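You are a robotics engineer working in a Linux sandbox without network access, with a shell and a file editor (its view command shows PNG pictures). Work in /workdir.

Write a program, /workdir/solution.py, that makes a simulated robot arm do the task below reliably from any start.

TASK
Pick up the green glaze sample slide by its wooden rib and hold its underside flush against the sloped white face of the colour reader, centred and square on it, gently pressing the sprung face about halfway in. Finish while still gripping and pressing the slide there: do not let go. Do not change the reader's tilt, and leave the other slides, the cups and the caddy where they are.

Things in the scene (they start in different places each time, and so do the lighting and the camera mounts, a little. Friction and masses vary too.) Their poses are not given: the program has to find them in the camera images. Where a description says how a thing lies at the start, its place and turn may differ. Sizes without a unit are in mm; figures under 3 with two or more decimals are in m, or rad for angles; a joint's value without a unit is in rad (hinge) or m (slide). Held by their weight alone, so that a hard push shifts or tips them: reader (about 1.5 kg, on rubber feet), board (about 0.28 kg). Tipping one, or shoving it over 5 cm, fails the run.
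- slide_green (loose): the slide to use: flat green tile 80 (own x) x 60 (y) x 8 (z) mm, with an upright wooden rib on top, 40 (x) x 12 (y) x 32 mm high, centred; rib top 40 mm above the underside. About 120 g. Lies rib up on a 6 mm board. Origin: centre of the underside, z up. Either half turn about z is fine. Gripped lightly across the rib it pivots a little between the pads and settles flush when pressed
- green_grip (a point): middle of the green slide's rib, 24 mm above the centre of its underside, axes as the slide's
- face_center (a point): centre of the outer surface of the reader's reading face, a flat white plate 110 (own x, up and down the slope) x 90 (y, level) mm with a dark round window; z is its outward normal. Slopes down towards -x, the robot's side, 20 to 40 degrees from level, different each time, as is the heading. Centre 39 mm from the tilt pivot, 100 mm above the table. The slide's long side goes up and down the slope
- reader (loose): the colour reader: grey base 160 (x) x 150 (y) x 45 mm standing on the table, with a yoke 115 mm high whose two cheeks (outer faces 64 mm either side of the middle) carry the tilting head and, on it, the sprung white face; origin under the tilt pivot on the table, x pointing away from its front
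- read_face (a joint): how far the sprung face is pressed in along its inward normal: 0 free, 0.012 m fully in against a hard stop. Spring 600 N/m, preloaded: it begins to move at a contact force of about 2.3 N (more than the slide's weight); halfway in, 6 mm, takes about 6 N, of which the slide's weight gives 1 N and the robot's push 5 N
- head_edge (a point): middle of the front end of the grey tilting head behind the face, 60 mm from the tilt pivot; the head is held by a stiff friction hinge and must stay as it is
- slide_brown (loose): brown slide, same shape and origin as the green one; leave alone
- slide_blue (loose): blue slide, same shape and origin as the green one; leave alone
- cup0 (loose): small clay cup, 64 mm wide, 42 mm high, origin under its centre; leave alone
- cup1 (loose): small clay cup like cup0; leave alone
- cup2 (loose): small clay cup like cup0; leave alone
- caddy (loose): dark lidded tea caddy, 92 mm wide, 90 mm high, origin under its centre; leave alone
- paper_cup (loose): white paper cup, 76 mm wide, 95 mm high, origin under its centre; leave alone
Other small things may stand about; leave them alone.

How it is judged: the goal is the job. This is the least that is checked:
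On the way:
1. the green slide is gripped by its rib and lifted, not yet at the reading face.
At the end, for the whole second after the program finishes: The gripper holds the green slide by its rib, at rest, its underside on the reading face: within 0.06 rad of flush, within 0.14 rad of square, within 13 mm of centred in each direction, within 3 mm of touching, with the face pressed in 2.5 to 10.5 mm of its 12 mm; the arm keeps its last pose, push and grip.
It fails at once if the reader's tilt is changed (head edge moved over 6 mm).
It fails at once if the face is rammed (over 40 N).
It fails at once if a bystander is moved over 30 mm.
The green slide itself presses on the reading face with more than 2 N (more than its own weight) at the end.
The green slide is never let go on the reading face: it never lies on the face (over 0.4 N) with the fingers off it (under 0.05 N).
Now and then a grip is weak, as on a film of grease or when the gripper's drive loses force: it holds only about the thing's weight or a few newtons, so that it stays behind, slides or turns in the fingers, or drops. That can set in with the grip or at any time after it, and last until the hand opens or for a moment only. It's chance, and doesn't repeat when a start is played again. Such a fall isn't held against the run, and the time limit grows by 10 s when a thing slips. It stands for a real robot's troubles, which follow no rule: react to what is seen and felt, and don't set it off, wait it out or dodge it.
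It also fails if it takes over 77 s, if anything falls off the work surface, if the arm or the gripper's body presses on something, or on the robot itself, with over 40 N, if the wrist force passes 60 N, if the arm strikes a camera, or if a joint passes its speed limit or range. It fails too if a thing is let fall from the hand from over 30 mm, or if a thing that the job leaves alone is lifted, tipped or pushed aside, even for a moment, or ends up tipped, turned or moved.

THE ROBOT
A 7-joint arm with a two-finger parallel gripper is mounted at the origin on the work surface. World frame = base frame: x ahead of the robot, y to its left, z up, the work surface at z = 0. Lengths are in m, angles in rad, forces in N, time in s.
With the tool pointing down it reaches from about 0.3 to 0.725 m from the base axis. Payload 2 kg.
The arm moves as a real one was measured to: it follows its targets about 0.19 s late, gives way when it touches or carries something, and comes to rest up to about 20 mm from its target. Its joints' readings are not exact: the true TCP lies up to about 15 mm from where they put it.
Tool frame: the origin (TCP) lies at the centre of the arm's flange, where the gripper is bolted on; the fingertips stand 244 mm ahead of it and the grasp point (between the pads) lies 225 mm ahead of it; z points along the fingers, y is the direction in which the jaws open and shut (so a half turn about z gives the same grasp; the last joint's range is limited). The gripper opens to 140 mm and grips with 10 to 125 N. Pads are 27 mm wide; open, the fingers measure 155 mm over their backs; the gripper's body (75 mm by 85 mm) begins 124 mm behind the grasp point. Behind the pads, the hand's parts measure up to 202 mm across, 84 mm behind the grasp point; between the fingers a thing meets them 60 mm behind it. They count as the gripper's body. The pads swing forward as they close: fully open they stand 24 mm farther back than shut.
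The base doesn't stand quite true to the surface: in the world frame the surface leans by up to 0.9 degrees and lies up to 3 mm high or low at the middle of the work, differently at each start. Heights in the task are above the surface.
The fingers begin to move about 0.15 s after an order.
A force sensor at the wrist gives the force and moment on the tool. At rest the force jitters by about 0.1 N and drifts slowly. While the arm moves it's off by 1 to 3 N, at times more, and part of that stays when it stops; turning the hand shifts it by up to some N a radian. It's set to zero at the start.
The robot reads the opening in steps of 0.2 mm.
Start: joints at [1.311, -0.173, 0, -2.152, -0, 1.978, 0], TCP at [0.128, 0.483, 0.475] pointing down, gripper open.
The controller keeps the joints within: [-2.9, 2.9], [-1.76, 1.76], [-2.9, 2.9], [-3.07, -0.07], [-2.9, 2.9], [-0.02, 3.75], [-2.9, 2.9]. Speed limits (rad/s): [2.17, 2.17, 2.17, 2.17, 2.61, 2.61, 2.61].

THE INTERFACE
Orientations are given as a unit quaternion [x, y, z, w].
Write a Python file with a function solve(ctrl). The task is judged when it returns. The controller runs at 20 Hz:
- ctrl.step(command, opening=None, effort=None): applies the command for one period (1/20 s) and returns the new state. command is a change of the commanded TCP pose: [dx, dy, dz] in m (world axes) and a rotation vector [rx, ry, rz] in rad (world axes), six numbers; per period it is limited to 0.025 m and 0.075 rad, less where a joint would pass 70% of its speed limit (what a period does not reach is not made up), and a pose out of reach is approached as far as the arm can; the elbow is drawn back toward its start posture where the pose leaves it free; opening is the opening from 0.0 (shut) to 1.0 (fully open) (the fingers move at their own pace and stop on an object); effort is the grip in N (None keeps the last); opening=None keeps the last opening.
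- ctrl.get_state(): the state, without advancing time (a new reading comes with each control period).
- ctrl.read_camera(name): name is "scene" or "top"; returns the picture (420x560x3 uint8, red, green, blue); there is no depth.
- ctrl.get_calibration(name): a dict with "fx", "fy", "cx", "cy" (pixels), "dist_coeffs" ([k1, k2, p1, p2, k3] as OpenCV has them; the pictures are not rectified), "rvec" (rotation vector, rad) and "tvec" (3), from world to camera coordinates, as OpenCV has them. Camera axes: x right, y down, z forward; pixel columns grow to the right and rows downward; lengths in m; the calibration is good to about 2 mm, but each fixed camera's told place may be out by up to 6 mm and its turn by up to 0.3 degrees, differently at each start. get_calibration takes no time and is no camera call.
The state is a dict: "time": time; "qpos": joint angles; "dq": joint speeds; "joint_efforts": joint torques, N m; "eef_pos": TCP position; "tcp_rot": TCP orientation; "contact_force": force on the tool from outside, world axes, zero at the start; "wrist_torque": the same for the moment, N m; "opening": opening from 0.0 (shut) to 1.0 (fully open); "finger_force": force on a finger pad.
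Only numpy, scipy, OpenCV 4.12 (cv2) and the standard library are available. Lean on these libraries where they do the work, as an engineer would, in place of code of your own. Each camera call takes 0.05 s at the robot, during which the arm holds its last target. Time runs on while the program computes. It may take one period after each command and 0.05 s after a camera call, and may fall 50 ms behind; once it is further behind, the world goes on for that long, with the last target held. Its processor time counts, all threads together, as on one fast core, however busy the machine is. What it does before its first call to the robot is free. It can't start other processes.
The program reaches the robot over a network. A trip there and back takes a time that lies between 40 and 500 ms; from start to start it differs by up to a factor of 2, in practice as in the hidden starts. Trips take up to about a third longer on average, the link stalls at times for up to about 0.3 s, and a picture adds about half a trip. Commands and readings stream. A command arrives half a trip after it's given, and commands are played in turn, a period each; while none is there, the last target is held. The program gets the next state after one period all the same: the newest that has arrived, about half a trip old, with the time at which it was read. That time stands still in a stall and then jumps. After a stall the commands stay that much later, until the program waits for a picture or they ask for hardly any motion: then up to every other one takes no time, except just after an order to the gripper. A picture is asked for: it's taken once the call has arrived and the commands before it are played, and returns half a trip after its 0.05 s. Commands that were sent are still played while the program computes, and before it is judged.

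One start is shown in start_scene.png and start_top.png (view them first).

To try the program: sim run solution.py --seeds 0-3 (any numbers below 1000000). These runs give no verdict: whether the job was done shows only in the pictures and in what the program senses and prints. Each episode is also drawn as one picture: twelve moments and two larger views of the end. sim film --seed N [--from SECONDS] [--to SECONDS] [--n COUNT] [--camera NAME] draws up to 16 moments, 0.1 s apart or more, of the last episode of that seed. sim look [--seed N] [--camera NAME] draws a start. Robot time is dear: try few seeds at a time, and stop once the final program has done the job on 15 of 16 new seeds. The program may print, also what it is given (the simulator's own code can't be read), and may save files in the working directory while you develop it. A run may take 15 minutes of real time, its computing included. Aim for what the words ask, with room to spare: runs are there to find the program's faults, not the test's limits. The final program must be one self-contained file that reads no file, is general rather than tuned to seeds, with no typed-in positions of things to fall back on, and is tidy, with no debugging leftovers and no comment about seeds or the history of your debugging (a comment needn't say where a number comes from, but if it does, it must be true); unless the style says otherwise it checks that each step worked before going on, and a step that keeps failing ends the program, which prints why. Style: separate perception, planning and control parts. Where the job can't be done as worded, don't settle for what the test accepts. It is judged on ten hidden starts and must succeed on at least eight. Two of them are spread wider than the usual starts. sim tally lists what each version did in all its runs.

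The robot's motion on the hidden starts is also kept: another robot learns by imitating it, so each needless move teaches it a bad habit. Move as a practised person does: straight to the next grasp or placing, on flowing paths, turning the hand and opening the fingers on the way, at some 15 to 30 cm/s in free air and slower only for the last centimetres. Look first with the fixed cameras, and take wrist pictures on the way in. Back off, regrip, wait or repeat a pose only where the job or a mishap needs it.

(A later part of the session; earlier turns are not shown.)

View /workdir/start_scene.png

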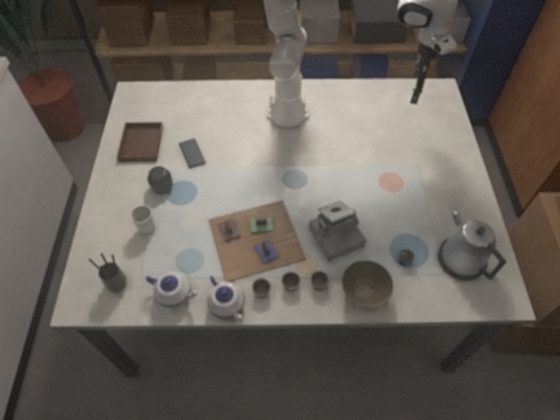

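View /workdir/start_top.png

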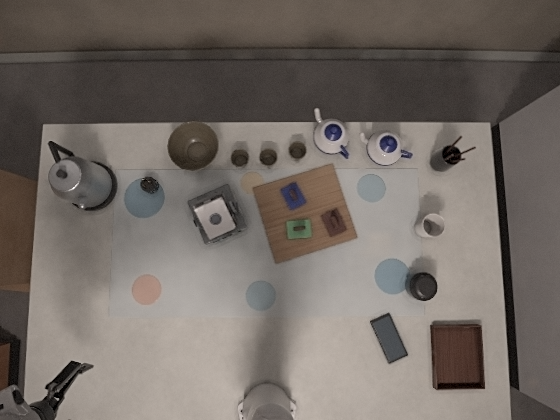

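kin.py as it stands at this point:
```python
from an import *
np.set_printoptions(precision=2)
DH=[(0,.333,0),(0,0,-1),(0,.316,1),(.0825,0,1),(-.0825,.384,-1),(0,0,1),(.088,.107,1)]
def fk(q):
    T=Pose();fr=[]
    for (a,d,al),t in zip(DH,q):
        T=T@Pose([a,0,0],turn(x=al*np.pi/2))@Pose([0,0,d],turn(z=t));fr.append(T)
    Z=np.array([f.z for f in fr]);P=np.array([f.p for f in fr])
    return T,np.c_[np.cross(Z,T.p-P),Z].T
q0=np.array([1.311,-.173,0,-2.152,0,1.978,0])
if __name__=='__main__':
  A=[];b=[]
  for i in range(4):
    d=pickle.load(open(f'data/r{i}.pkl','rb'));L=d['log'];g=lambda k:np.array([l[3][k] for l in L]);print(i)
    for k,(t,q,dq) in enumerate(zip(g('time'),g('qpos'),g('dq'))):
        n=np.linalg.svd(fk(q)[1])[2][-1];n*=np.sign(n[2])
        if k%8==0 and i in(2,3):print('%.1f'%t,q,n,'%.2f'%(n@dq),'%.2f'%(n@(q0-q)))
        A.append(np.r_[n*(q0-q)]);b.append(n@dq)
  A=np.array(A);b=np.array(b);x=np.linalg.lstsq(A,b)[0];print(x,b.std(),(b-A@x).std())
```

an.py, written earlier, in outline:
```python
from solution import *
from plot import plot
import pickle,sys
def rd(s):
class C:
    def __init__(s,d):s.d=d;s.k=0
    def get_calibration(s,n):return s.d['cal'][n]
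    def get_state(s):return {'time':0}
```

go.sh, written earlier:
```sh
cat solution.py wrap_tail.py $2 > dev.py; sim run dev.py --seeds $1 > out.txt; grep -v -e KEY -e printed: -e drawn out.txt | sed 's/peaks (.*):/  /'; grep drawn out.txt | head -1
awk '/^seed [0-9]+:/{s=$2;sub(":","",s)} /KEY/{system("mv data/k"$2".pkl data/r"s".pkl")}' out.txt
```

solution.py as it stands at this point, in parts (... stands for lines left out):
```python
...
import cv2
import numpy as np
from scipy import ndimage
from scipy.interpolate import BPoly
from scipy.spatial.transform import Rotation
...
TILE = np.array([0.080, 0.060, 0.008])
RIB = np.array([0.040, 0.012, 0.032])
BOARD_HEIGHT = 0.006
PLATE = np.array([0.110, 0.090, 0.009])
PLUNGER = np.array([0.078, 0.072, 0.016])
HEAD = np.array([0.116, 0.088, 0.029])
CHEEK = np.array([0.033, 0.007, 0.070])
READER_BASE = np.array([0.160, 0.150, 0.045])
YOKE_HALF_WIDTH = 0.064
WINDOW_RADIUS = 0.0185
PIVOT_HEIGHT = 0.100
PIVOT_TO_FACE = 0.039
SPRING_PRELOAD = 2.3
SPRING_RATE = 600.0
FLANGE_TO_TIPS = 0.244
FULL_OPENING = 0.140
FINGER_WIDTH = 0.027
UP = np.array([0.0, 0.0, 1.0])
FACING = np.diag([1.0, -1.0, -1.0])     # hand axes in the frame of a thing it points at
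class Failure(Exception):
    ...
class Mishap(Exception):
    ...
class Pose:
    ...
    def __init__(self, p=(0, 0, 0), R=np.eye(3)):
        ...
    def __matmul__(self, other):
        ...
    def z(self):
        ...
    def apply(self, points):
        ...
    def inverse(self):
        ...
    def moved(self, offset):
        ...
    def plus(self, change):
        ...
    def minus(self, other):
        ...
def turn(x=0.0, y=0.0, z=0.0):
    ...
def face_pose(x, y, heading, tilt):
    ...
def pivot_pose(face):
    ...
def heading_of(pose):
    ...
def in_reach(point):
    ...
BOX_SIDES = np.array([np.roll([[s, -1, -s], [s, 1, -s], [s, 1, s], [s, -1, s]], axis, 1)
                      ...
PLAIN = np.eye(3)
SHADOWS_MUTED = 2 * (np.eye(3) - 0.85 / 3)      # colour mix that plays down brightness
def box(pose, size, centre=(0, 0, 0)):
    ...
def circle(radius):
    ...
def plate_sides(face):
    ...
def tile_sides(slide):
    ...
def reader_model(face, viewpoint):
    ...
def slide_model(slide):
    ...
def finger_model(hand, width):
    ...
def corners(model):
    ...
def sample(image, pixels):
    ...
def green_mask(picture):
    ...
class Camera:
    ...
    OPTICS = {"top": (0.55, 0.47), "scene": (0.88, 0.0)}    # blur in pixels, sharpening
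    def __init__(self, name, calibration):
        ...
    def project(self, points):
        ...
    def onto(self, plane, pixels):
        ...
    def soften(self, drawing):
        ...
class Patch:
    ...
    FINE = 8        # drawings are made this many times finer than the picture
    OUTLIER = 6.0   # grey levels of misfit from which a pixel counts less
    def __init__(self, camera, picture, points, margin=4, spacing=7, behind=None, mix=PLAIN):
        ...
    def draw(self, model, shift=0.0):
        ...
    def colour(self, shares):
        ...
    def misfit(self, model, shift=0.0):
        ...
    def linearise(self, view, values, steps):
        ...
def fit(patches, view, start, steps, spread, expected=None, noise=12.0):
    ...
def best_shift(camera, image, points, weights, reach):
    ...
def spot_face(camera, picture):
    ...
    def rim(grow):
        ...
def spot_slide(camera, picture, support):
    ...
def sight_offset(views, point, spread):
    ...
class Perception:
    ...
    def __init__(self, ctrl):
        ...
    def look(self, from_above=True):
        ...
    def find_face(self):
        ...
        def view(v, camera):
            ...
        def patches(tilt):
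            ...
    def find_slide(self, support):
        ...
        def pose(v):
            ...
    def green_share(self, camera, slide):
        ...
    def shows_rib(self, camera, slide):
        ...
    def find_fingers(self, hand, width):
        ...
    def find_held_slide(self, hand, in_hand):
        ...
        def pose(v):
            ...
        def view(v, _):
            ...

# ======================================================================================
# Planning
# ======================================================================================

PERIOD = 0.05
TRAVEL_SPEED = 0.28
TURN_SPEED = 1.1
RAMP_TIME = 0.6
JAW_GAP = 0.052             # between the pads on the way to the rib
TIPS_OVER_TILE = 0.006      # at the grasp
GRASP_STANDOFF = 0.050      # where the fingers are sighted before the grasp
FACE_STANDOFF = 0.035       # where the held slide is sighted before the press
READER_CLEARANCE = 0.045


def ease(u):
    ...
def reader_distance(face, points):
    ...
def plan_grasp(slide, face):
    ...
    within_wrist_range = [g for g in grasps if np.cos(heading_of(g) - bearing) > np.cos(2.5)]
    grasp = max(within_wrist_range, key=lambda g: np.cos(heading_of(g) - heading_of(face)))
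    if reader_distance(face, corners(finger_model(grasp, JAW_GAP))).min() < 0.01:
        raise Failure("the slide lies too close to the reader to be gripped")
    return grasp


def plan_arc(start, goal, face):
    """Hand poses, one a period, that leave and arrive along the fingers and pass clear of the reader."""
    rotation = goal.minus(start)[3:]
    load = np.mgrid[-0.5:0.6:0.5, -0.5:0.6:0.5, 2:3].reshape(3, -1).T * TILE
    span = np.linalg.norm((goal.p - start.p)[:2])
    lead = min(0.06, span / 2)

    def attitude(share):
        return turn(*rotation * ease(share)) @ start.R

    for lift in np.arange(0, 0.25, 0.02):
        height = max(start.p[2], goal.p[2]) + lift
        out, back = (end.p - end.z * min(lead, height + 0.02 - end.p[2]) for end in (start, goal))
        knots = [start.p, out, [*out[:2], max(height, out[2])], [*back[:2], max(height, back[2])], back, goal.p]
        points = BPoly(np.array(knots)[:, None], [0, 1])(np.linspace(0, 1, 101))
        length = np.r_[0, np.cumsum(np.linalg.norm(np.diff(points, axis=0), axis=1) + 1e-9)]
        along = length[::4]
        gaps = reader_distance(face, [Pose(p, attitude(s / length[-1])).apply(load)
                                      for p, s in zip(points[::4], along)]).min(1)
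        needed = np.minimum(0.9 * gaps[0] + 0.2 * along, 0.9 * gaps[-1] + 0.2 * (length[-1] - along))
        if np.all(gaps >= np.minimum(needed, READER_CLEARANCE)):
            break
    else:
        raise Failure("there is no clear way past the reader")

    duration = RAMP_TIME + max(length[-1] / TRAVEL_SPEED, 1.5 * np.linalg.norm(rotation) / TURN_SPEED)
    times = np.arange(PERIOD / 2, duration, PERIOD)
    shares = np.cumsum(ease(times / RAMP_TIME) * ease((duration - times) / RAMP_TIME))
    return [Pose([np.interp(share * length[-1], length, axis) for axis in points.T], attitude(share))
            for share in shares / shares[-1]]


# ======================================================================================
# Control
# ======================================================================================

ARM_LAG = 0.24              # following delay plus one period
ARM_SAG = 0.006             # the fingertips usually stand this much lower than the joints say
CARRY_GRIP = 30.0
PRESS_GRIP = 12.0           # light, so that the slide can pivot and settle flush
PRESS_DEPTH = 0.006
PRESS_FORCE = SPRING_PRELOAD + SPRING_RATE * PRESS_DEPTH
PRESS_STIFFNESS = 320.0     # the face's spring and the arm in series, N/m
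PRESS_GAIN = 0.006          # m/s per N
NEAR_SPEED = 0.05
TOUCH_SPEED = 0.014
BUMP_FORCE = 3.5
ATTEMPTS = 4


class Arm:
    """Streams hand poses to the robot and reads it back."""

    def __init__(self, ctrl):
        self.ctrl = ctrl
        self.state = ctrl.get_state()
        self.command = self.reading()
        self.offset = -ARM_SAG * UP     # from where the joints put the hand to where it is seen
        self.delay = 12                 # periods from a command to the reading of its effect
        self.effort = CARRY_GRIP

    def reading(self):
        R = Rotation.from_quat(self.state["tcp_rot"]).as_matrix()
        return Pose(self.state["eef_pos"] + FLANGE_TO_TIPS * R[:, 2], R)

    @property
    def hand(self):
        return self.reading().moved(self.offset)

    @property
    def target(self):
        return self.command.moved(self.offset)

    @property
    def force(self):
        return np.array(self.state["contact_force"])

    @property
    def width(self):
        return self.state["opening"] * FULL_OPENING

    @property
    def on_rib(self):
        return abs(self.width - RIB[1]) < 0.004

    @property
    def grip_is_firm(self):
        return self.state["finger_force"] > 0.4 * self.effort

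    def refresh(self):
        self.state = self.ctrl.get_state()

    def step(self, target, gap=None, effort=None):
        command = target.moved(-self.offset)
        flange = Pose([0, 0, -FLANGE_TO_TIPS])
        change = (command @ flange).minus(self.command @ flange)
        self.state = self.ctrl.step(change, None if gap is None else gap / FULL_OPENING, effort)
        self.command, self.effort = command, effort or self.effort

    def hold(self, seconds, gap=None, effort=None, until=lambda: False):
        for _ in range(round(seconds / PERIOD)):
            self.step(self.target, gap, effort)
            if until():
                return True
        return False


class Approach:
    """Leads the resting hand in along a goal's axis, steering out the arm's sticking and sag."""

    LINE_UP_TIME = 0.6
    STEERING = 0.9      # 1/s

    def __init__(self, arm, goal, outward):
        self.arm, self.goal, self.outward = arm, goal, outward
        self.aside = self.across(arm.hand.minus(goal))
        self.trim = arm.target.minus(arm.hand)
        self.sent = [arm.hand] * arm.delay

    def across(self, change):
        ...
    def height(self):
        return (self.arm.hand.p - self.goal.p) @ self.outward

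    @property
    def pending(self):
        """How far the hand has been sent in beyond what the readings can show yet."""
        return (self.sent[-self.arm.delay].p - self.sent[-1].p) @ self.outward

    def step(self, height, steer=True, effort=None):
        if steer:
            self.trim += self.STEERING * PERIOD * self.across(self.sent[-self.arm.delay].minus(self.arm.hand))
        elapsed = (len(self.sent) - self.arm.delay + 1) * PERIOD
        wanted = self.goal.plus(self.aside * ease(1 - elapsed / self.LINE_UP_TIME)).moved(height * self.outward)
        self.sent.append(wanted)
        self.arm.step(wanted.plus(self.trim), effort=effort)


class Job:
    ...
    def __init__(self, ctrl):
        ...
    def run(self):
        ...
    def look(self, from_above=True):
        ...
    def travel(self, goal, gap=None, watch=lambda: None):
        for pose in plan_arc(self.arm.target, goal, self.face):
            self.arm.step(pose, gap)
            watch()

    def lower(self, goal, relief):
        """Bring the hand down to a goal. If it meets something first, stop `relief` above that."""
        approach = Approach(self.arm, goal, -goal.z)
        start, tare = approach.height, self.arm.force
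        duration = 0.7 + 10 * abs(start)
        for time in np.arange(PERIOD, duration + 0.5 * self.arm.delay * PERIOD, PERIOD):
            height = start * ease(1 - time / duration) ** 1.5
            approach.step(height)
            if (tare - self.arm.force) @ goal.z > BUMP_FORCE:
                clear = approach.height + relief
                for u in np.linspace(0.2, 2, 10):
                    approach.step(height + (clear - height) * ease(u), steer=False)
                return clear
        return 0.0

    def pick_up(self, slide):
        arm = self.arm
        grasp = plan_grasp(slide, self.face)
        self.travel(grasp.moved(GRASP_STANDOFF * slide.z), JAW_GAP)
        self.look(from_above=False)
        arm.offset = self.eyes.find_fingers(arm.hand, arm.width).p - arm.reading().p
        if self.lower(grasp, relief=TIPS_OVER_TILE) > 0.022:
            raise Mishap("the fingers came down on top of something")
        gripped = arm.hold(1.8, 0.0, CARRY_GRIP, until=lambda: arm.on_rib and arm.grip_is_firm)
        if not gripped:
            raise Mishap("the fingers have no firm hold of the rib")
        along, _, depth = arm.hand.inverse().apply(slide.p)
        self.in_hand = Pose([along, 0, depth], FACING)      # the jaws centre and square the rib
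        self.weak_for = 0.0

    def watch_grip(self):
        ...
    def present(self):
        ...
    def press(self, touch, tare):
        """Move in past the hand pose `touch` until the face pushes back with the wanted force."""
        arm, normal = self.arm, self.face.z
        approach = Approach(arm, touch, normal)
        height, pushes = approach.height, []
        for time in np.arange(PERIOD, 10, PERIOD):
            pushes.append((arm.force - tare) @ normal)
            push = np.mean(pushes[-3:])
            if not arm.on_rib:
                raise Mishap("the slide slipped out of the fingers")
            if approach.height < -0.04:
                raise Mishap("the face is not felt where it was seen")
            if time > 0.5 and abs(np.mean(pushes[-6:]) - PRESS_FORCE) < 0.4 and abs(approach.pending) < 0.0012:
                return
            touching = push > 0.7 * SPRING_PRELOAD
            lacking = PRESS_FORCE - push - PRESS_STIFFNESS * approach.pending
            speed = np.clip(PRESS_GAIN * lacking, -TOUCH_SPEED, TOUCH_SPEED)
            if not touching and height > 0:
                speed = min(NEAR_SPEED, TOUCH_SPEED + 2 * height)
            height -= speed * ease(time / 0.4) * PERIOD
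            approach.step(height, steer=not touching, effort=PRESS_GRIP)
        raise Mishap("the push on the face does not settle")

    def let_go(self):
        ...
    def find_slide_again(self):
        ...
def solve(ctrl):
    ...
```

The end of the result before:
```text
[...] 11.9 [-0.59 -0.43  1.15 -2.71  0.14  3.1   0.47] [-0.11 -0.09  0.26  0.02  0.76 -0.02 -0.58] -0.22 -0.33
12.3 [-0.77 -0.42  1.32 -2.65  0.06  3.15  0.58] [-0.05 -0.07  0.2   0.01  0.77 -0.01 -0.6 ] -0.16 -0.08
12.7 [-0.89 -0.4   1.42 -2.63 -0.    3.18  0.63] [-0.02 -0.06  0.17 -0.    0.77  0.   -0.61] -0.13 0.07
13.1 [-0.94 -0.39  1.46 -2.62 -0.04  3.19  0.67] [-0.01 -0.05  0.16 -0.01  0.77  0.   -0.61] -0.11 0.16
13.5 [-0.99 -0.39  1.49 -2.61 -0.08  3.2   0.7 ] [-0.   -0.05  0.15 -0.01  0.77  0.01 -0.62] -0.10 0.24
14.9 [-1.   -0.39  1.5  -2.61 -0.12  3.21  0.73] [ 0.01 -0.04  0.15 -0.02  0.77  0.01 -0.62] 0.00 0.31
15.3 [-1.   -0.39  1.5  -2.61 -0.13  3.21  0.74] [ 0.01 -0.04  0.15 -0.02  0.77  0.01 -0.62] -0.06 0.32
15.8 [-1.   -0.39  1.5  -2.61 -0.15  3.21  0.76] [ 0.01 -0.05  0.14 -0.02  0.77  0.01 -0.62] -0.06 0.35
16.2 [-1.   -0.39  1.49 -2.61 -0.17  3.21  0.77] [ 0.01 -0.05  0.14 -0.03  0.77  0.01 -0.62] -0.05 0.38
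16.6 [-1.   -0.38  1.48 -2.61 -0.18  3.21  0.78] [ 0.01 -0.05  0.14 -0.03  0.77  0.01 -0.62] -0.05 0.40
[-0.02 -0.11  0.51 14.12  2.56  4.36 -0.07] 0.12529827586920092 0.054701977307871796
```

```bash
cd /workdir; cat > t6.py <<'E'
from kin import *
from scipy.optimize import least_squares
D=[pickle.load(open(f'data/r{i}.pkl','rb')) for i in range(4)]
def run(d,K,lam):
    q=q0.copy();Q=[]
    for c,*_ in d['log']:
        T,J=fk(q);G=T.plus(c);Ji=J.T@np.linalg.inv(J@J.T+1e-6*np.eye(6))
        if np.abs(c).max()>1e-9 or lam: q=q+(np.eye(7)-Ji@J)@(K*(q0-q))*.05
        for _ in range(2):
            T,J=fk(q);q=q+J.T@np.linalg.solve(J@J.T+1e-6*np.eye(6),G.minus(T))
        Q.append(q)
    return np.array(Q)
def res(K,lam):
    r=[]
    for d in D:
        Q=run(d,K,lam)
        r+=[Q[e['i']-1]-e['s']['qpos'] for e in d['ev'] if e['n'] in('find_fingers','find_held_slide')]
    return np.ravel(r)
for lam in(0,1):
    s=least_squares(res,[0,0,.5,0,2,0,0],args=(lam,),max_nfev=8,diff_step=1e-3,x_scale=1);print(s.x,np.abs(s.fun).max(),s.fun.std())
E
OPENBLAS_NUM_THREADS=1 python3 t6.py
```

```text
[-0.02  0.19  0.61 14.29  2.87  5.73 -0.  ] 0.07667242675981001 0.021000982543296465
[-0.01  0.59  0.54 11.89  2.17  3.99  0.01] 0.07719602745571508 0.021169340071323546
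```

```bash
cd /workdir; cat > t7.py <<'E'
from kin import *
from multiprocessing import Pool
K=np.array([0,.19,.61,14.3,2.87,5.73,0]);V=np.array([2.17]*4+[2.61]*3)
def play(q,path):
    Q=[q]
    for P in path:
        G=P@Pose([0,0,-.244]);T,J=fk(q);Ji=J.T@np.linalg.inv(J@J.T+1e-6*np.eye(6));q=q+(np.eye(7)-Ji@J)@(K*(q0-q))*.05
        for _ in range(2):
            T,J=fk(q);q=q+J.T@np.linalg.solve(J@J.T+1e-5*np.eye(6),G.minus(T))
        Q.append(q)
    return np.array(Q)
def one(i):
    r=np.random.default_rng(i);f=[r.uniform(.42,.66),r.uniform(.14,.45),r.uniform(-.1,.55),r.uniform(.35,.7)];F=face_pose(*f)
    s=[r.uniform(.38,.66),min(r.uniform(-.28,.03),f[1]-.2),r.uniform(0,3.14)];S=Pose([*s[:2],.006],turn(z=s[2]))
    G=plan_grasp(S,F);a=plan_arc(fk(q0)[0]@Pose([0,0,.25]),G.moved(.05*UP),F);ih=G.inverse()@S
    H=F.moved(.035*F.z)@ih.inverse();b=plan_arc(G,H,F)
    Q=play(q0,a+[G.moved(UP*h) for h in np.linspace(.05,0,45)]+b+[H.moved(-F.z*h) for h in np.linspace(0,.045,50)])
    bp=np.array([p.p for p in b])-G.p;lat=np.linalg.norm(bp[np.argmax(bp[:,2]>.05),:2])
    ap=np.array([p.p for p in a])-G.p
    return np.r_[(np.abs(np.diff(Q,axis=0))*20/V).max(),f,lat,len(a)/20,len(b)/20,Q[:,3].min(),Q[:,5].max(),np.abs(Q[:,6]).max(),Q[-1]]
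with Pool(4) as p:R=np.array(p.map(one,range(160)))
R=R[np.argsort(-R[:,0])];print(R[:22]);print(np.percentile(R,[0,50,90,100],axis=0));print(R[R[:,8]<-3.03])
E
OPENBLAS_NUM_THREADS=1 python3 t7.py
```

```text
[[ 4.06  0.6   0.42  0.39  0.66  0.02  3.9   3.   -2.62  3.13  3.91 -1.66 -0.34  2.34 -2.27  0.2   3.13  3.33]
 [ 1.96  0.48  0.43  0.02  0.41  0.02  3.8   3.45 -2.65  2.57  4.21 -1.02 -0.46  1.82 -2.17  0.24  2.57  3.83]
 [ 1.36  0.57  0.45 -0.04  0.53  0.02  3.6   4.45 -2.63  2.81  4.1  -1.32 -0.65  2.01 -1.97  0.33  2.61  3.81]
 [ 1.12  0.65  0.38 -0.02  0.64  0.01  4.5   2.95 -2.48  2.85  4.56  0.74  0.32 -0.14 -2.   -0.86  2.72  4.51]
 [ 1.1   0.61  0.45  0.34  0.6   0.02  3.4   3.1  -2.72  2.94  2.18  0.68  0.31 -0.04 -2.06 -0.66  2.89  0.9 ]
 [ 1.02  0.64  0.31 -0.03  0.65  0.01  2.95  2.5  -2.56  2.88  1.45  0.42  0.22  0.08 -2.15 -1.06  2.77  1.45]
 [ 0.99  0.66  0.4   0.04  0.69  0.01  2.95  2.35 -2.49  2.83  1.47  0.87  0.38 -0.27 -1.97 -0.91  2.79  1.4 ]
 [ 0.98  0.56  0.38  0.01  0.52  0.02  4.35  3.   -2.63  2.75  4.45  0.34  0.17  0.36 -2.17 -0.79  2.6   4.45]
 [ 0.92  0.56  0.38  0.26  0.68  0.01  3.9   3.15 -2.64  3.16  3.79 -1.23 -0.34  1.9  -2.44 -0.1   3.16  3.77]
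 [ 0.92  0.61  0.4   0.26  0.69  0.02  3.15  2.55 -2.66  3.02  1.46  0.27  0.25  0.31 -2.15 -1.28  2.87  1.46]
 [ 0.89  0.65  0.3   0.25  0.62  0.01  3.45  3.55 -2.57  3.03  4.    0.35  0.2   0.03 -2.24 -0.76  3.03  4.  ]
 [ 0.82  0.54  0.32  0.23  0.69  0.01  3.4   2.35 -2.79  3.25  1.19 -0.94 -0.31  1.53 -2.62 -0.18  3.25  0.65]
 [ 0.81  0.58  0.27  0.24  0.69  0.01  3.    2.05 -2.81  3.29  0.59 -1.23 -0.23  1.7  -2.59 -0.2   3.29  0.52]
 [ 0.79  0.65  0.3   0.13  0.55  0.02  3.7   4.   -2.57  2.88  4.    0.41  0.22  0.03 -2.16 -0.61  2.85  3.99]
 [ 0.78  0.52  0.44  0.23  0.58  0.01  3.2   2.55 -2.52  2.78  1.33  0.56  0.15  0.2  -2.23 -0.9   2.74  1.3 ]
 [ 0.77  0.64  0.43  0.08  0.43  0.02  3.85  3.4  -2.62  2.6   4.05  0.88  0.44 -0.25 -1.76 -0.23  2.53  3.9 ]
 [ 0.76  0.65  0.38  0.29  0.56  0.01  3.15  2.15 -2.37  2.89  1.15  0.74  0.31 -0.21 -2.06 -0.34  2.89  0.58]
 [ 0.76  0.52  0.42  0.24  0.64  0.02  3.25  2.7  -2.73  3.04  1.45 -1.08 -0.37  1.84 -2.4  -0.13  3.04  0.77]
 [ 0.74  0.63  0.34 -0.02  0.47  0.02  3.7   3.   -2.69  2.68  2.09  0.54  0.24  0.03 -2.05 -0.55  2.63  1.02]
 [ 0.71  0.5   0.45  0.11  0.63  0.02  3.7   3.1  -2.63  2.88  1.77 -0.98 -0.47  1.83 -2.31 -0.04  2.88  0.91]
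 [ 0.71  0.55  0.45  0.03  0.53  0.02  3.55  3.25 -2.7   2.71  1.68  0.75  0.26  0.04 -2.02 -0.71  2.56  1.3 ]
 [ 0.71  0.54  0.43 -0.01  0.68  0.02  3.35  4.2  -2.78  3.    3.95 -1.07 -0.67  1.88 -2.22  0.24  2.86  3.95]]
[[ 0.3   0.42  0.14 -0.1   0.35  0.    2.8   1.8  -3.22  2.48  0.23 -1.66 -1.37 -0.32 -3.16 -1.28  2.38 -2.21]
 [ 0.55  0.56  0.3   0.2   0.52  0.01  3.5   3.05 -2.65  2.82  2.32  0.19  0.01  0.24 -2.38 -0.24  2.79  1.63]
 [ 0.76  0.64  0.42  0.44  0.67  0.02  3.95  4.35 -2.48  3.12  4.01  0.64  0.26  1.53 -2.03  0.69  3.12  3.98]
 [ 4.06  0.66  0.45  0.54  0.7   0.03  4.5   4.85 -2.37  3.33  4.56  1.04  0.44  2.34 -1.76  1.88  3.33  4.51]]
[[ 0.63  0.43  0.17  0.32  0.69  0.01  3.5   2.15 -3.22  3.33  0.86  0.39 -0.52  0.21 -3.16  0.43  3.33 -0.16]
 [ 0.63  0.42  0.43 -0.06  0.69  0.02  3.6   4.2  -3.04  2.69  3.94 -0.57 -0.9   1.65 -2.4   0.57  2.69  3.94]
 [ 0.56  0.45  0.22  0.16  0.69  0.01  2.9   1.8  -3.11  3.27  0.62 -0.13 -0.49  0.75 -3.01 -0.12  3.27  0.62]
 [ 0.5   0.43  0.2   0.09  0.67  0.01  3.2   4.6  -3.08  2.57  2.9  -0.45 -1.35  1.44 -2.88  1.64  2.38  2.72]]
```

```bash
cd /workdir; python3 - <<'E'
s=open('solution.py').read()
def rep(a,b):
    global s
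    assert s.count(a)==1,(a,s.count(a));s=s.replace(a,b)
rep("TURN_SPEED = 1.1\nRAMP_TIME = 0.6\n","CARRY_SPEED = 0.21\nTURN_SPEED = 1.0\nRAMP_TIME = 0.6\n")
rep("def plan_arc(start, goal, face):","def plan_arc(start, goal, face, speed):")
rep("length[-1] / TRAVEL_SPEED","length[-1] / speed")
rep("        for pose in plan_arc(self.arm.target, goal, self.face):","        speed = TRAVEL_SPEED if self.in_hand is None else CARRY_SPEED\n        for pose in plan_arc(self.arm.target, goal, self.face, speed):")
rep("CARRY_GRIP = 30.0\nPRESS_GRIP = 12.0           #","GRIP = 12.0                 #")
rep("        self.effort = CARRY_GRIP\n","")
rep("0.4 * self.effort","0.4 * GRIP")
rep("def step(self, target, gap=None, effort=None):","def step(self, target, gap=None):")
rep("gap / FULL_OPENING, effort)\n        self.command, self.effort = command, effort or self.effort","gap / FULL_OPENING, GRIP)\n        self.command = command")
rep("gap=None, effort=None, until","gap=None, until")
rep("self.step(self.target, gap, effort)","self.step(self.target, gap)")
rep("steer=True, effort=None","steer=True")
rep(", effort=effort)",")")
rep("0.0, CARRY_GRIP, until","gap=0.0, until")
rep(", effort=PRESS_GRIP)",")")
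rep('''    def refresh(self):
        self.state = self.ctrl.get_state()
''','''    def refresh(self):
        """Read the resting arm anew, and write off any motion that the robot's limits cut short."""
        self.state = self.ctrl.get_state()
        if np.linalg.norm(self.command.p - self.reading().p) > 0.025:
            self.command = self.reading()
''')
rep("    LINE_UP_TIME = 0.6\n","")
rep("        self.trim = arm.target","        self.line_up_time = 0.4 + np.linalg.norm(self.aside[:3]) / 0.06\n        self.trim = arm.target")
rep("self.LINE_UP_TIME","self.line_up_time")
rep("duration = 0.7 + 10 * abs(start)","duration = max(0.7 + 10 * abs(start), 2 * approach.line_up_time)")
rep("speed = min(NEAR_SPEED, TOUCH_SPEED + 2 * height)","speed = min(top_speed, TOUCH_SPEED + 2 * height)")
rep("        height, pushes = approach.height, []\n","        height, pushes = approach.height, []\n        top_speed = np.clip(height / (approach.line_up_time + 0.1), TOUCH_SPEED, NEAR_SPEED)\n")
open('solution.py','w').write(s)
E
sed -i 's/G.moved(.05\*UP),F);ih=G.inverse()@S/G.moved(.05*UP),F,.28);ih=Pose([0,0,.014],FACING)/; s/plan_arc(G,H,F)/plan_arc(G,H,F,CARRY_SPEED)/; s/R\[:22\]/R[:10]/' t7.py; sed -i 's/6-v\[1\]\*1e3/-7.7-v[1]*1e3/' an.py
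export OPENBLAS_NUM_THREADS=1; python3 t7.py; bash go.sh 2-7; python3 an.py 2 3 4 5 6 7
```

View /workdir/y.png

View /workdir/z.png

```text
[[ 0.93  0.64  0.31 -0.03  0.65  0.01  2.95  2.65 -2.56  2.88  1.45  0.42  0.22  0.08 -2.15 -1.06  2.77  1.45]
 [ 0.83  0.61  0.45  0.34  0.6   0.02  3.4   3.95 -2.72  2.94  2.18  0.69  0.31 -0.06 -2.06 -0.65  2.9   0.89]
 [ 0.74  0.66  0.4   0.04  0.69  0.01  2.95  2.9  -2.49  2.83  1.47  0.88  0.38 -0.28 -1.97 -0.9   2.79  1.4 ]
 [ 0.69  0.61  0.4   0.26  0.69  0.02  3.15  3.25 -2.66  3.02  1.46  0.29  0.25  0.29 -2.15 -1.27  2.88  1.46]
 [ 0.67  0.58  0.27  0.24  0.69  0.01  3.    2.55 -2.81  3.29  0.59 -1.23 -0.23  1.7  -2.59 -0.2   3.29  0.52]
 [ 0.62  0.54  0.32  0.23  0.69  0.01  3.4   2.9  -2.79  3.25  1.19 -0.94 -0.31  1.53 -2.62 -0.18  3.25  0.65]
 [ 0.59  0.52  0.44  0.23  0.58  0.01  3.2   3.15 -2.52  2.78  1.33  0.57  0.15  0.19 -2.23 -0.89  2.74  1.3 ]
 [ 0.58  0.5   0.45  0.11  0.63  0.02  3.7   3.95 -2.63  2.88  1.77 -0.98 -0.47  1.83 -2.31 -0.05  2.88  0.92]
 [ 0.57  0.65  0.38  0.29  0.56  0.01  3.15  2.65 -2.37  2.89  1.15  0.74  0.31 -0.21 -2.06 -0.34  2.89  0.58]
 [ 0.56  0.63  0.34 -0.02  0.47  0.02  3.7   3.8  -2.69  2.68  2.09  0.55  0.24  0.02 -2.05 -0.55  2.63  1.02]]
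[[ 0.21  0.42  0.14 -0.1   0.35  0.    2.8   2.1  -3.22  2.48  0.15 -1.25 -1.24 -0.97 -3.15 -1.28  2.38 -1.23]
 [ 0.36  0.56  0.3   0.2   0.52  0.01  3.55  3.02 -2.64  2.83  1.05  0.37  0.04  0.12 -2.37 -0.33  2.82  0.66]
 [ 0.52  0.64  0.42  0.44  0.67  0.02  4.1   3.8  -2.48  3.15  1.82  0.69  0.26  0.88 -2.03  0.19  3.15  1.3 ]
 [ 0.93  0.66  0.45  0.54  0.7   0.02  4.85  4.25 -2.37  3.37  2.43  1.33  0.44  1.84 -1.76  1.86  3.37  1.77]]
[[ 0.47  0.43  0.17  0.32  0.69  0.01  3.5   2.65 -3.22  3.33  0.86  0.41 -0.52  0.21 -3.15  0.49  3.33 -0.2 ]
 [ 0.43  0.45  0.22  0.16  0.69  0.01  2.9   2.2  -3.11  3.27  0.62 -0.13 -0.49  0.75 -3.01 -0.11  3.27  0.62]
 [ 0.36  0.43  0.2   0.09  0.67  0.01  3.2   2.55 -3.11  3.17  0.86 -0.05 -0.56  0.63 -3.03 -0.35  3.17  0.86]]
seed 2: ran (25.12 s, 0.66 s of it while the program computed)
     {'wrist_N': 5.35, 'joint_speed': 0.38}
    Gripping afresh: the slide slipped out of the fingers.
    Holding the slide on the face with 6.4 N, 3 mm from its centre.
seed 3: ran (19.0 s, 0.75 s of it while the program computed)
     {'wrist_N': 5.89, 'joint_speed': 0.63}
    Holding the slide on the face with 6.3 N, 1 mm from its centre.
seed 4: ran (20.11 s, 0.71 s of it while the program computed)
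     {'wrist_N': 6.07, 'joint_speed': 0.7}
    Holding the slide on the face with 5.9 N, 9 mm from its centre.
seed 5: ran (17.37 s, 0.9 s of it while the program computed)
     {'wrist_N': 5.27, 'joint_speed': 0.4}
    Holding the slide on the face with 6.0 N, 1 mm from its centre.
seed 6: ran (19.34 s, 0.85 s of it while the program computed)
     {'wrist_N': 5.43, 'joint_speed': 0.42}
    Holding the slide on the face with 5.7 N, 2 mm from its centre.
seed 7: ran (20.72 s, 0.64 s of it while the program computed)
     {'wrist_N': 5.59, 'joint_speed': 0.51}
    Holding the slide on the face with 6.1 N, 2 mm from its centre.
6 run
seed 2 drawn, picture: /workdir/pics/film_21_2.png
2: T=23.7 face [ 466.4  179.2] tilt 30.9 hd 12 off [-0.6  7.9 -5.9] inhand [-2.  -2.7 18.6] bump 0.0 tipsover 6.5
     hover [-14.4  -8.1  30.1  -9.2  21.7  26.5] end [-2.2  1.4 -8.4  1.1 -5.3 -1.3] kin [ 0.6  2.7 -6.9 -1.1 -3.7 -6.5] F [-1.4 -1.1  6.5] travel 6.4 cop [-41.4  26.7]
3: T=17.4 face [ 576.7  236. ] tilt 40.7 hd 0 off [-4.2  3.4 -5.4] inhand [-0.1 -0.6 16.9] bump 0.0 tipsover 6.4
     hover [-13.5 -13.5  34.3 -19.4  17.   12. ] end [ 1.  -0.1 -8.   0.2 -7.4 14.1] kin [  3.8   1.9  -6.2  -1.5 -10.2  -0.2] F [-0.8 -0.2  6.3] travel 6.0 cop [-20.8 -39.7]
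4: T=18.4 face [ 568.7  304.6] tilt 38.6 hd 24 off [-11.4   5.9  -4.2] inhand [-0.2  3.2 18.5] bump 0.0 tipsover 3.3
     hover [-18.4  -8.9  36.1  -2.1  21.8  15.6] end [  7.9   3.6 -13.5  15.6 -83.6 -22.4] kin [  4.3   3.1 -10.8  13.1  -5.3 -21.3] F [-1.3 -0.5  5.9] travel 6.1 cop [-70.6  -5.6]
5: T=15.9 face [ 632.   178.1] tilt 26.4 hd 18 off [-5.   7.2 -5.2] inhand [-0.1 -0.9 16.3] bump 0.0 tipsover 7.2
     hover [-17.9  -1.1  27.2  13.1  18.1   3.9] end [  0.5  -1.3  -8.5   5.  -23.7   7.6] kin [ 2.2 -0.3 -6.5 -1.1 -2.8  0.2] F [-1.4  0.2  6.2] travel 6.3 cop [-23.5  27.9]
6: T=17.8 face [ 484.3  278.9] tilt 21.7 hd 22 off [-3.9  5.6 -5.6] inhand [  1.2   0.3  17. ] bump 0.0 tipsover 3.5
     hover [-18.7  -3.1  34.9  11.5  29.3  25.4] end [ -0.1  -2.   -8.1   6.3 -10.3  -0. ] kin [ 3.1 -0.3 -5.6 -0.7 -8.3 -2.1] F [-1.2 -0.4  5.8] travel 6.2 cop [-19.5  14.9]
7: T=19.2 face [ 499.2  430.9] tilt 32.8 hd 6 off [-3.   3.1 -5.5] inhand [ 0.8 -1.9 17.2] bump 0.0 tipsover 3.1
     hover [-20.3  -7.9  32.6   5.4  17.4  15.1] end [ -1.4   2.   -8.2 -15.6   1.1  14.8] kin [  2.9  -0.3  -4.3 -18.2 -10.1   5.8] F [-1.9 -0.5  6.2] travel 6.4 cop [  1.1  36.1]
```

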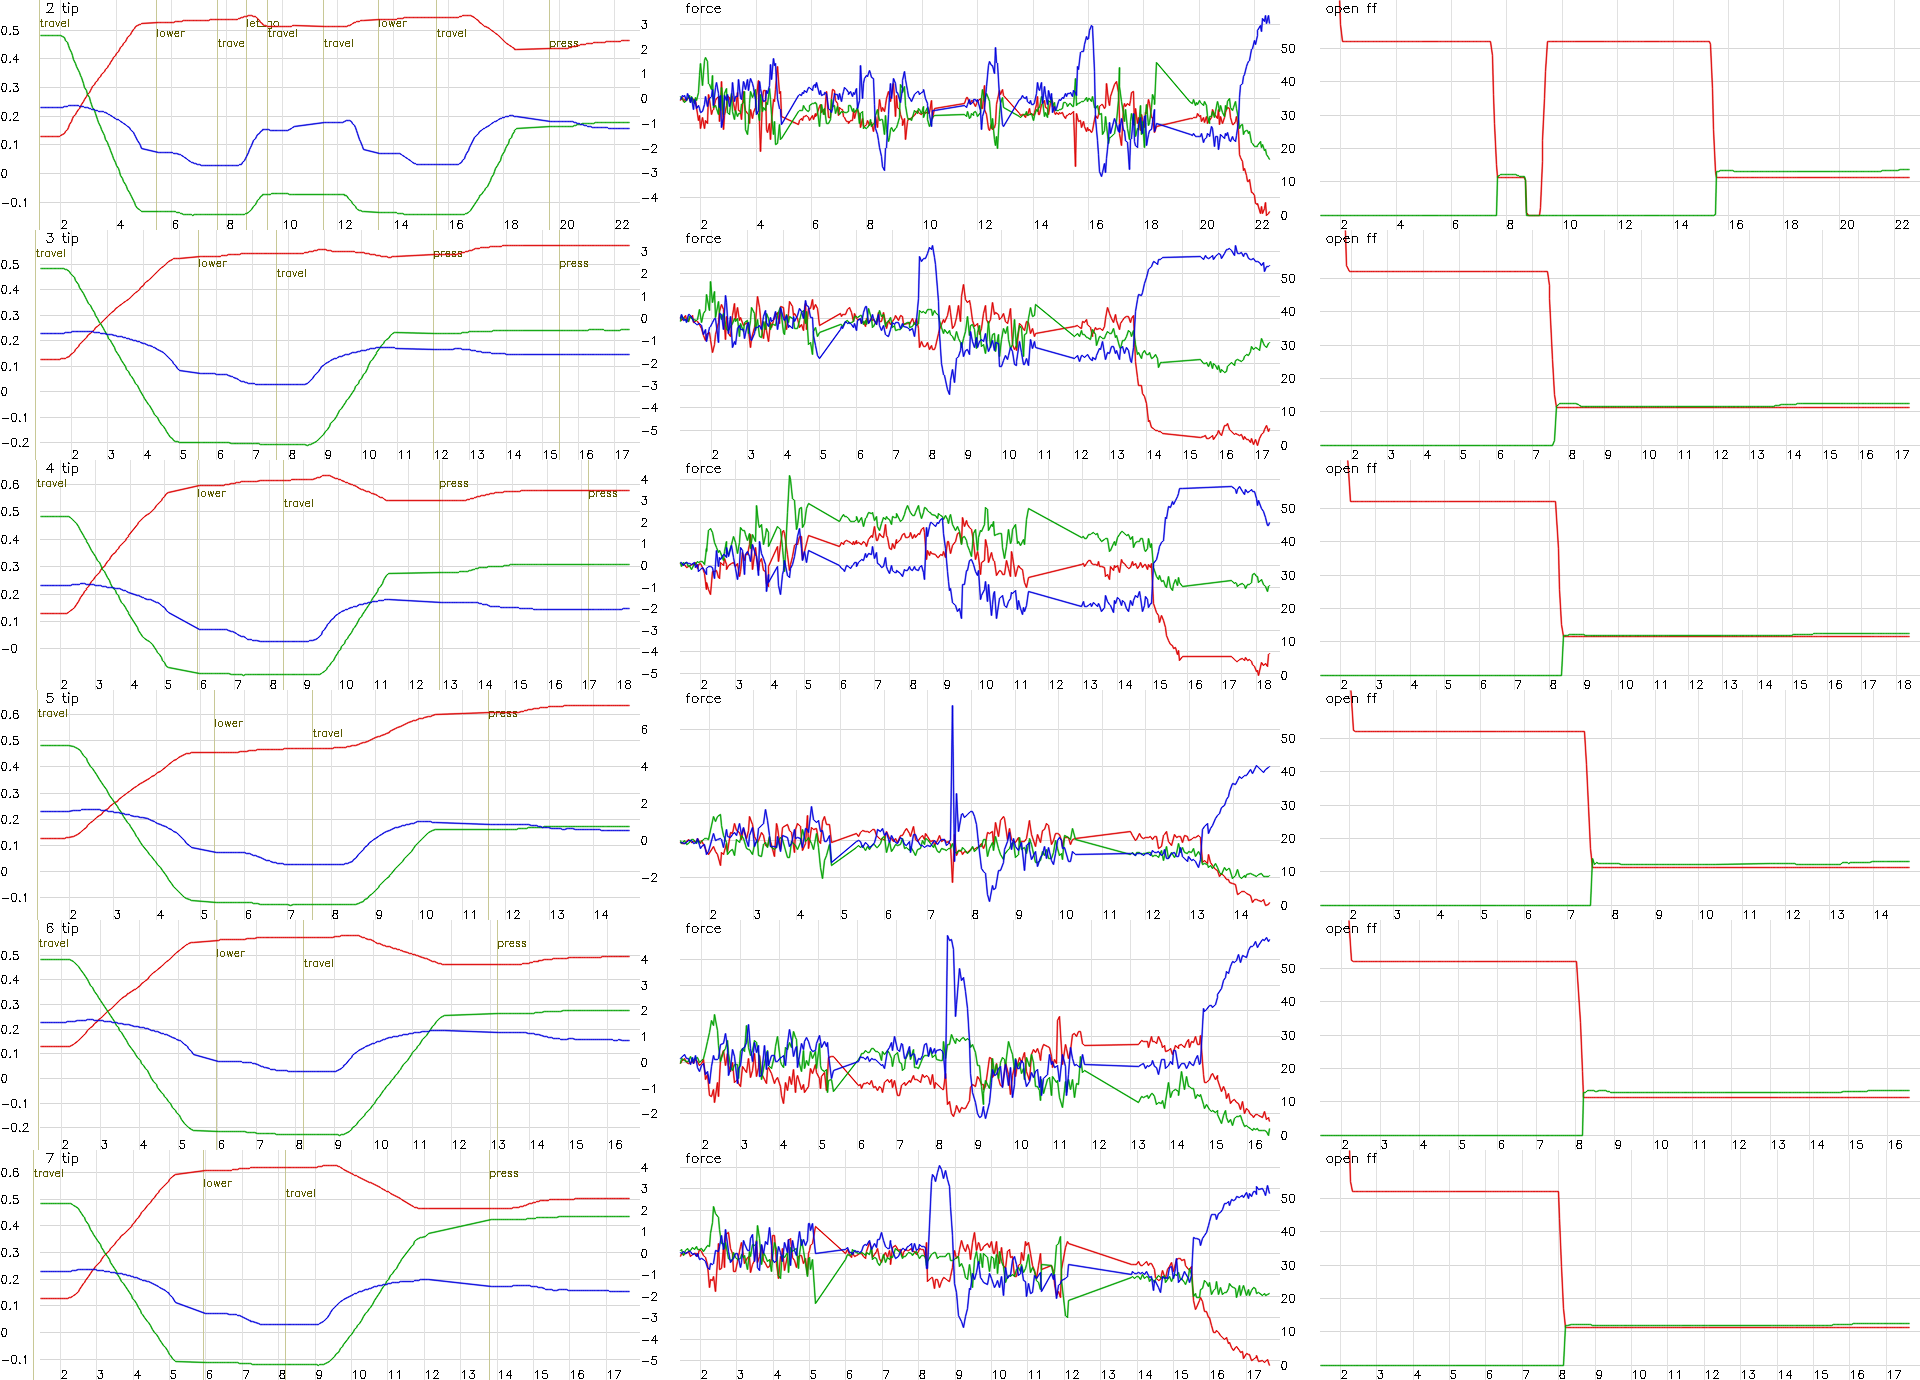

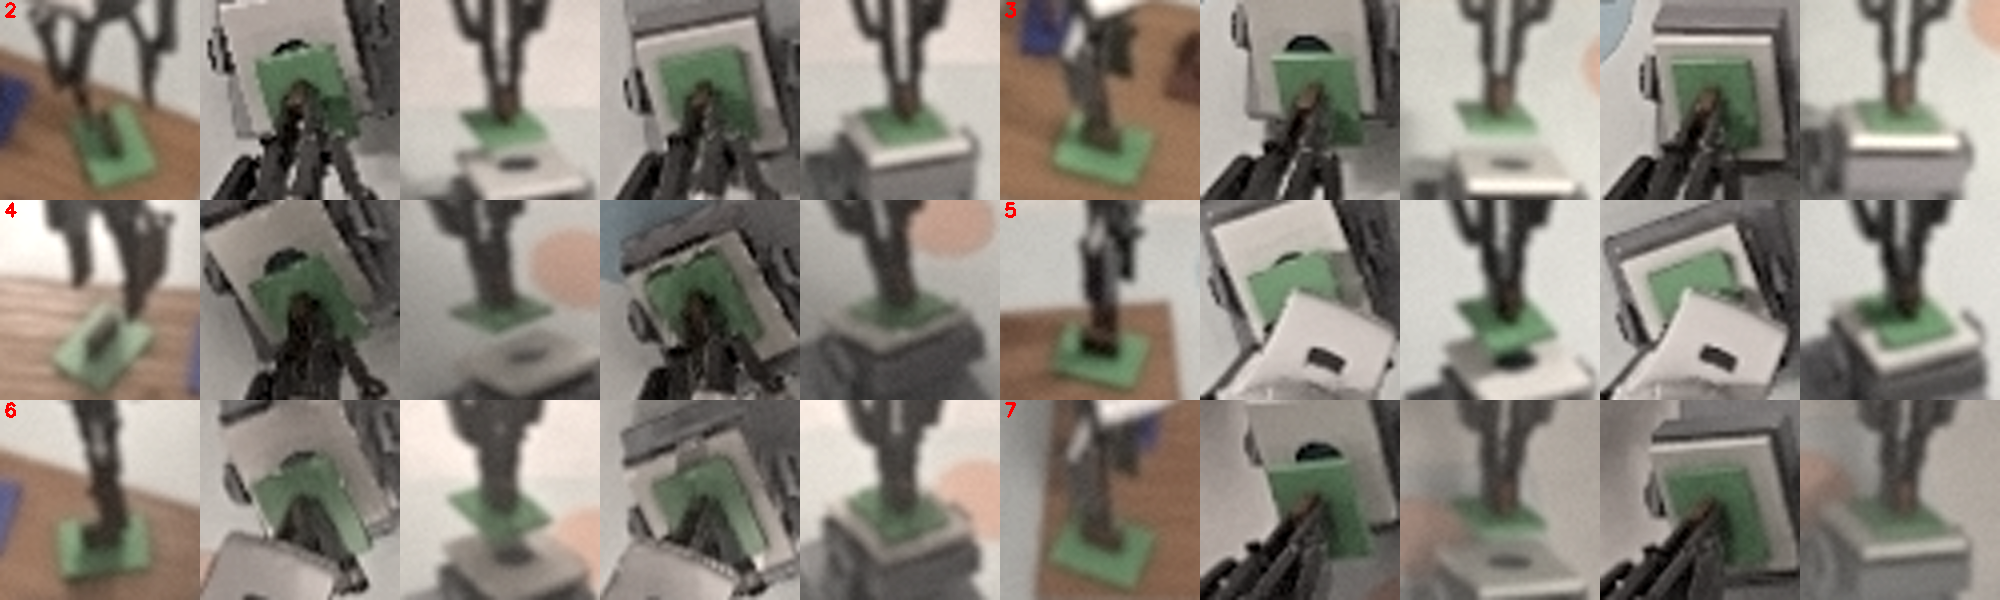

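```bash
cd /workdir; mkdir -p keep; cp data/r[0-7].pkl keep/; cat > rock.py <<'E'

GRIP=50.
_press=Job.press
def _p(self,touch,tare):
    _press(self,touch,tare);arm=self.arm;F=self.face;arm.hold(.5)
    base=arm.target@self.in_hand;h0=arm.hand;out=[];z=0
    for ax in(1,0):
        for a in np.r_[np.linspace(0,.08,20),np.linspace(.08,-.08,45),np.linspace(-.08,.05,36),np.linspace(.05,0,12)]:
            z+=((arm.force-tare)@F.z-6)*.00005
            arm.step(Pose(base.p+z*F.z,turn(*F.R[:,ax]*a)@base.R)@self.in_hand.inverse())
    raise Failure('probe done')
Job.press=_p
E
export OPENBLAS_NUM_THREADS=1; bash go.sh 2-7 rock.py; for i in 2 3 4 5 6 7; do mv data/r$i.pkl data/rock$i.pkl; done; cp keep/* data/
cat > t8.py <<'E'
from an import *
rows=[]
for i in sys.argv[1:]:
    d=pickle.load(open(f'data/rock{i}.pkl','rb'));L=d['log'][-226:];E=lambda n:[e for e in d['ev'] if e['n']==n][-1]
    F=Pose(*E('find_face')['out']);pr=E('press');T=Pose(*pr['a'][0]);print(i,np.degrees(np.arccos(F.z[2])))
    a=np.array([rd(l[3]).minus(T)[3:]@F.R for l in L]);f=np.array([l[3]['contact_force']-pr['a'][1] for l in L]);m=np.array([l[3]['wrist_torque']-pr['s']['wrist_torque'] for l in L])
    m=(m-np.cross([rd(l[3]).z*.26 for l in L],f))@F.R/(f@F.z)[:,None]*1e3;m=ndimage.uniform_filter1d(m,3,axis=0)
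    rows.append(np.hstack([plot(a[:120,1],m[:120,1],f'{i} pitch',lim=(-90,90)),plot(a[120:,0],m[120:,0],'roll',lim=(-90,90))]))
cv2.imwrite('y.png',np.vstack(rows))
E
python3 t8.py 2 3 4 5 6 7
```

View /workdir/y.png

```text
seed 2: ran (27.94 s, 0.54 s of it while the program computed)
     {'wrist_N': 8.37, 'joint_speed': 0.35}
    Stopped: probe done.
seed 3: ran (27.69 s, 0.64 s of it while the program computed)
     {'wrist_N': 8.55, 'joint_speed': 0.63}
    Stopped: probe done.
seed 4: ran (28.91 s, 0.62 s of it while the program computed)
     {'wrist_N': 7.12, 'joint_speed': 0.7}
    Stopped: probe done.
seed 5: ran (27.96 s, 0.77 s of it while the program computed)
     {'wrist_N': 8.44, 'joint_speed': 0.4}
    Stopped: probe done.
seed 6: ran (29.97 s, 0.77 s of it while the program computed)
     {'wrist_N': 8.02, 'joint_speed': 0.41}
    Stopped: probe done.
seed 7: ran (30.89 s, 0.5 s of it while the program computed)
     {'wrist_N': 8.44, 'joint_speed': 0.51}
    Stopped: probe done.
6 run
seed 2 drawn, picture: /workdir/pics/film_27_2.png
2 30.92890191581456
3 40.691406901564385
4 38.59358435550056
5 26.40459358720074
6 21.74877292300775
7 32.84678996744318
```

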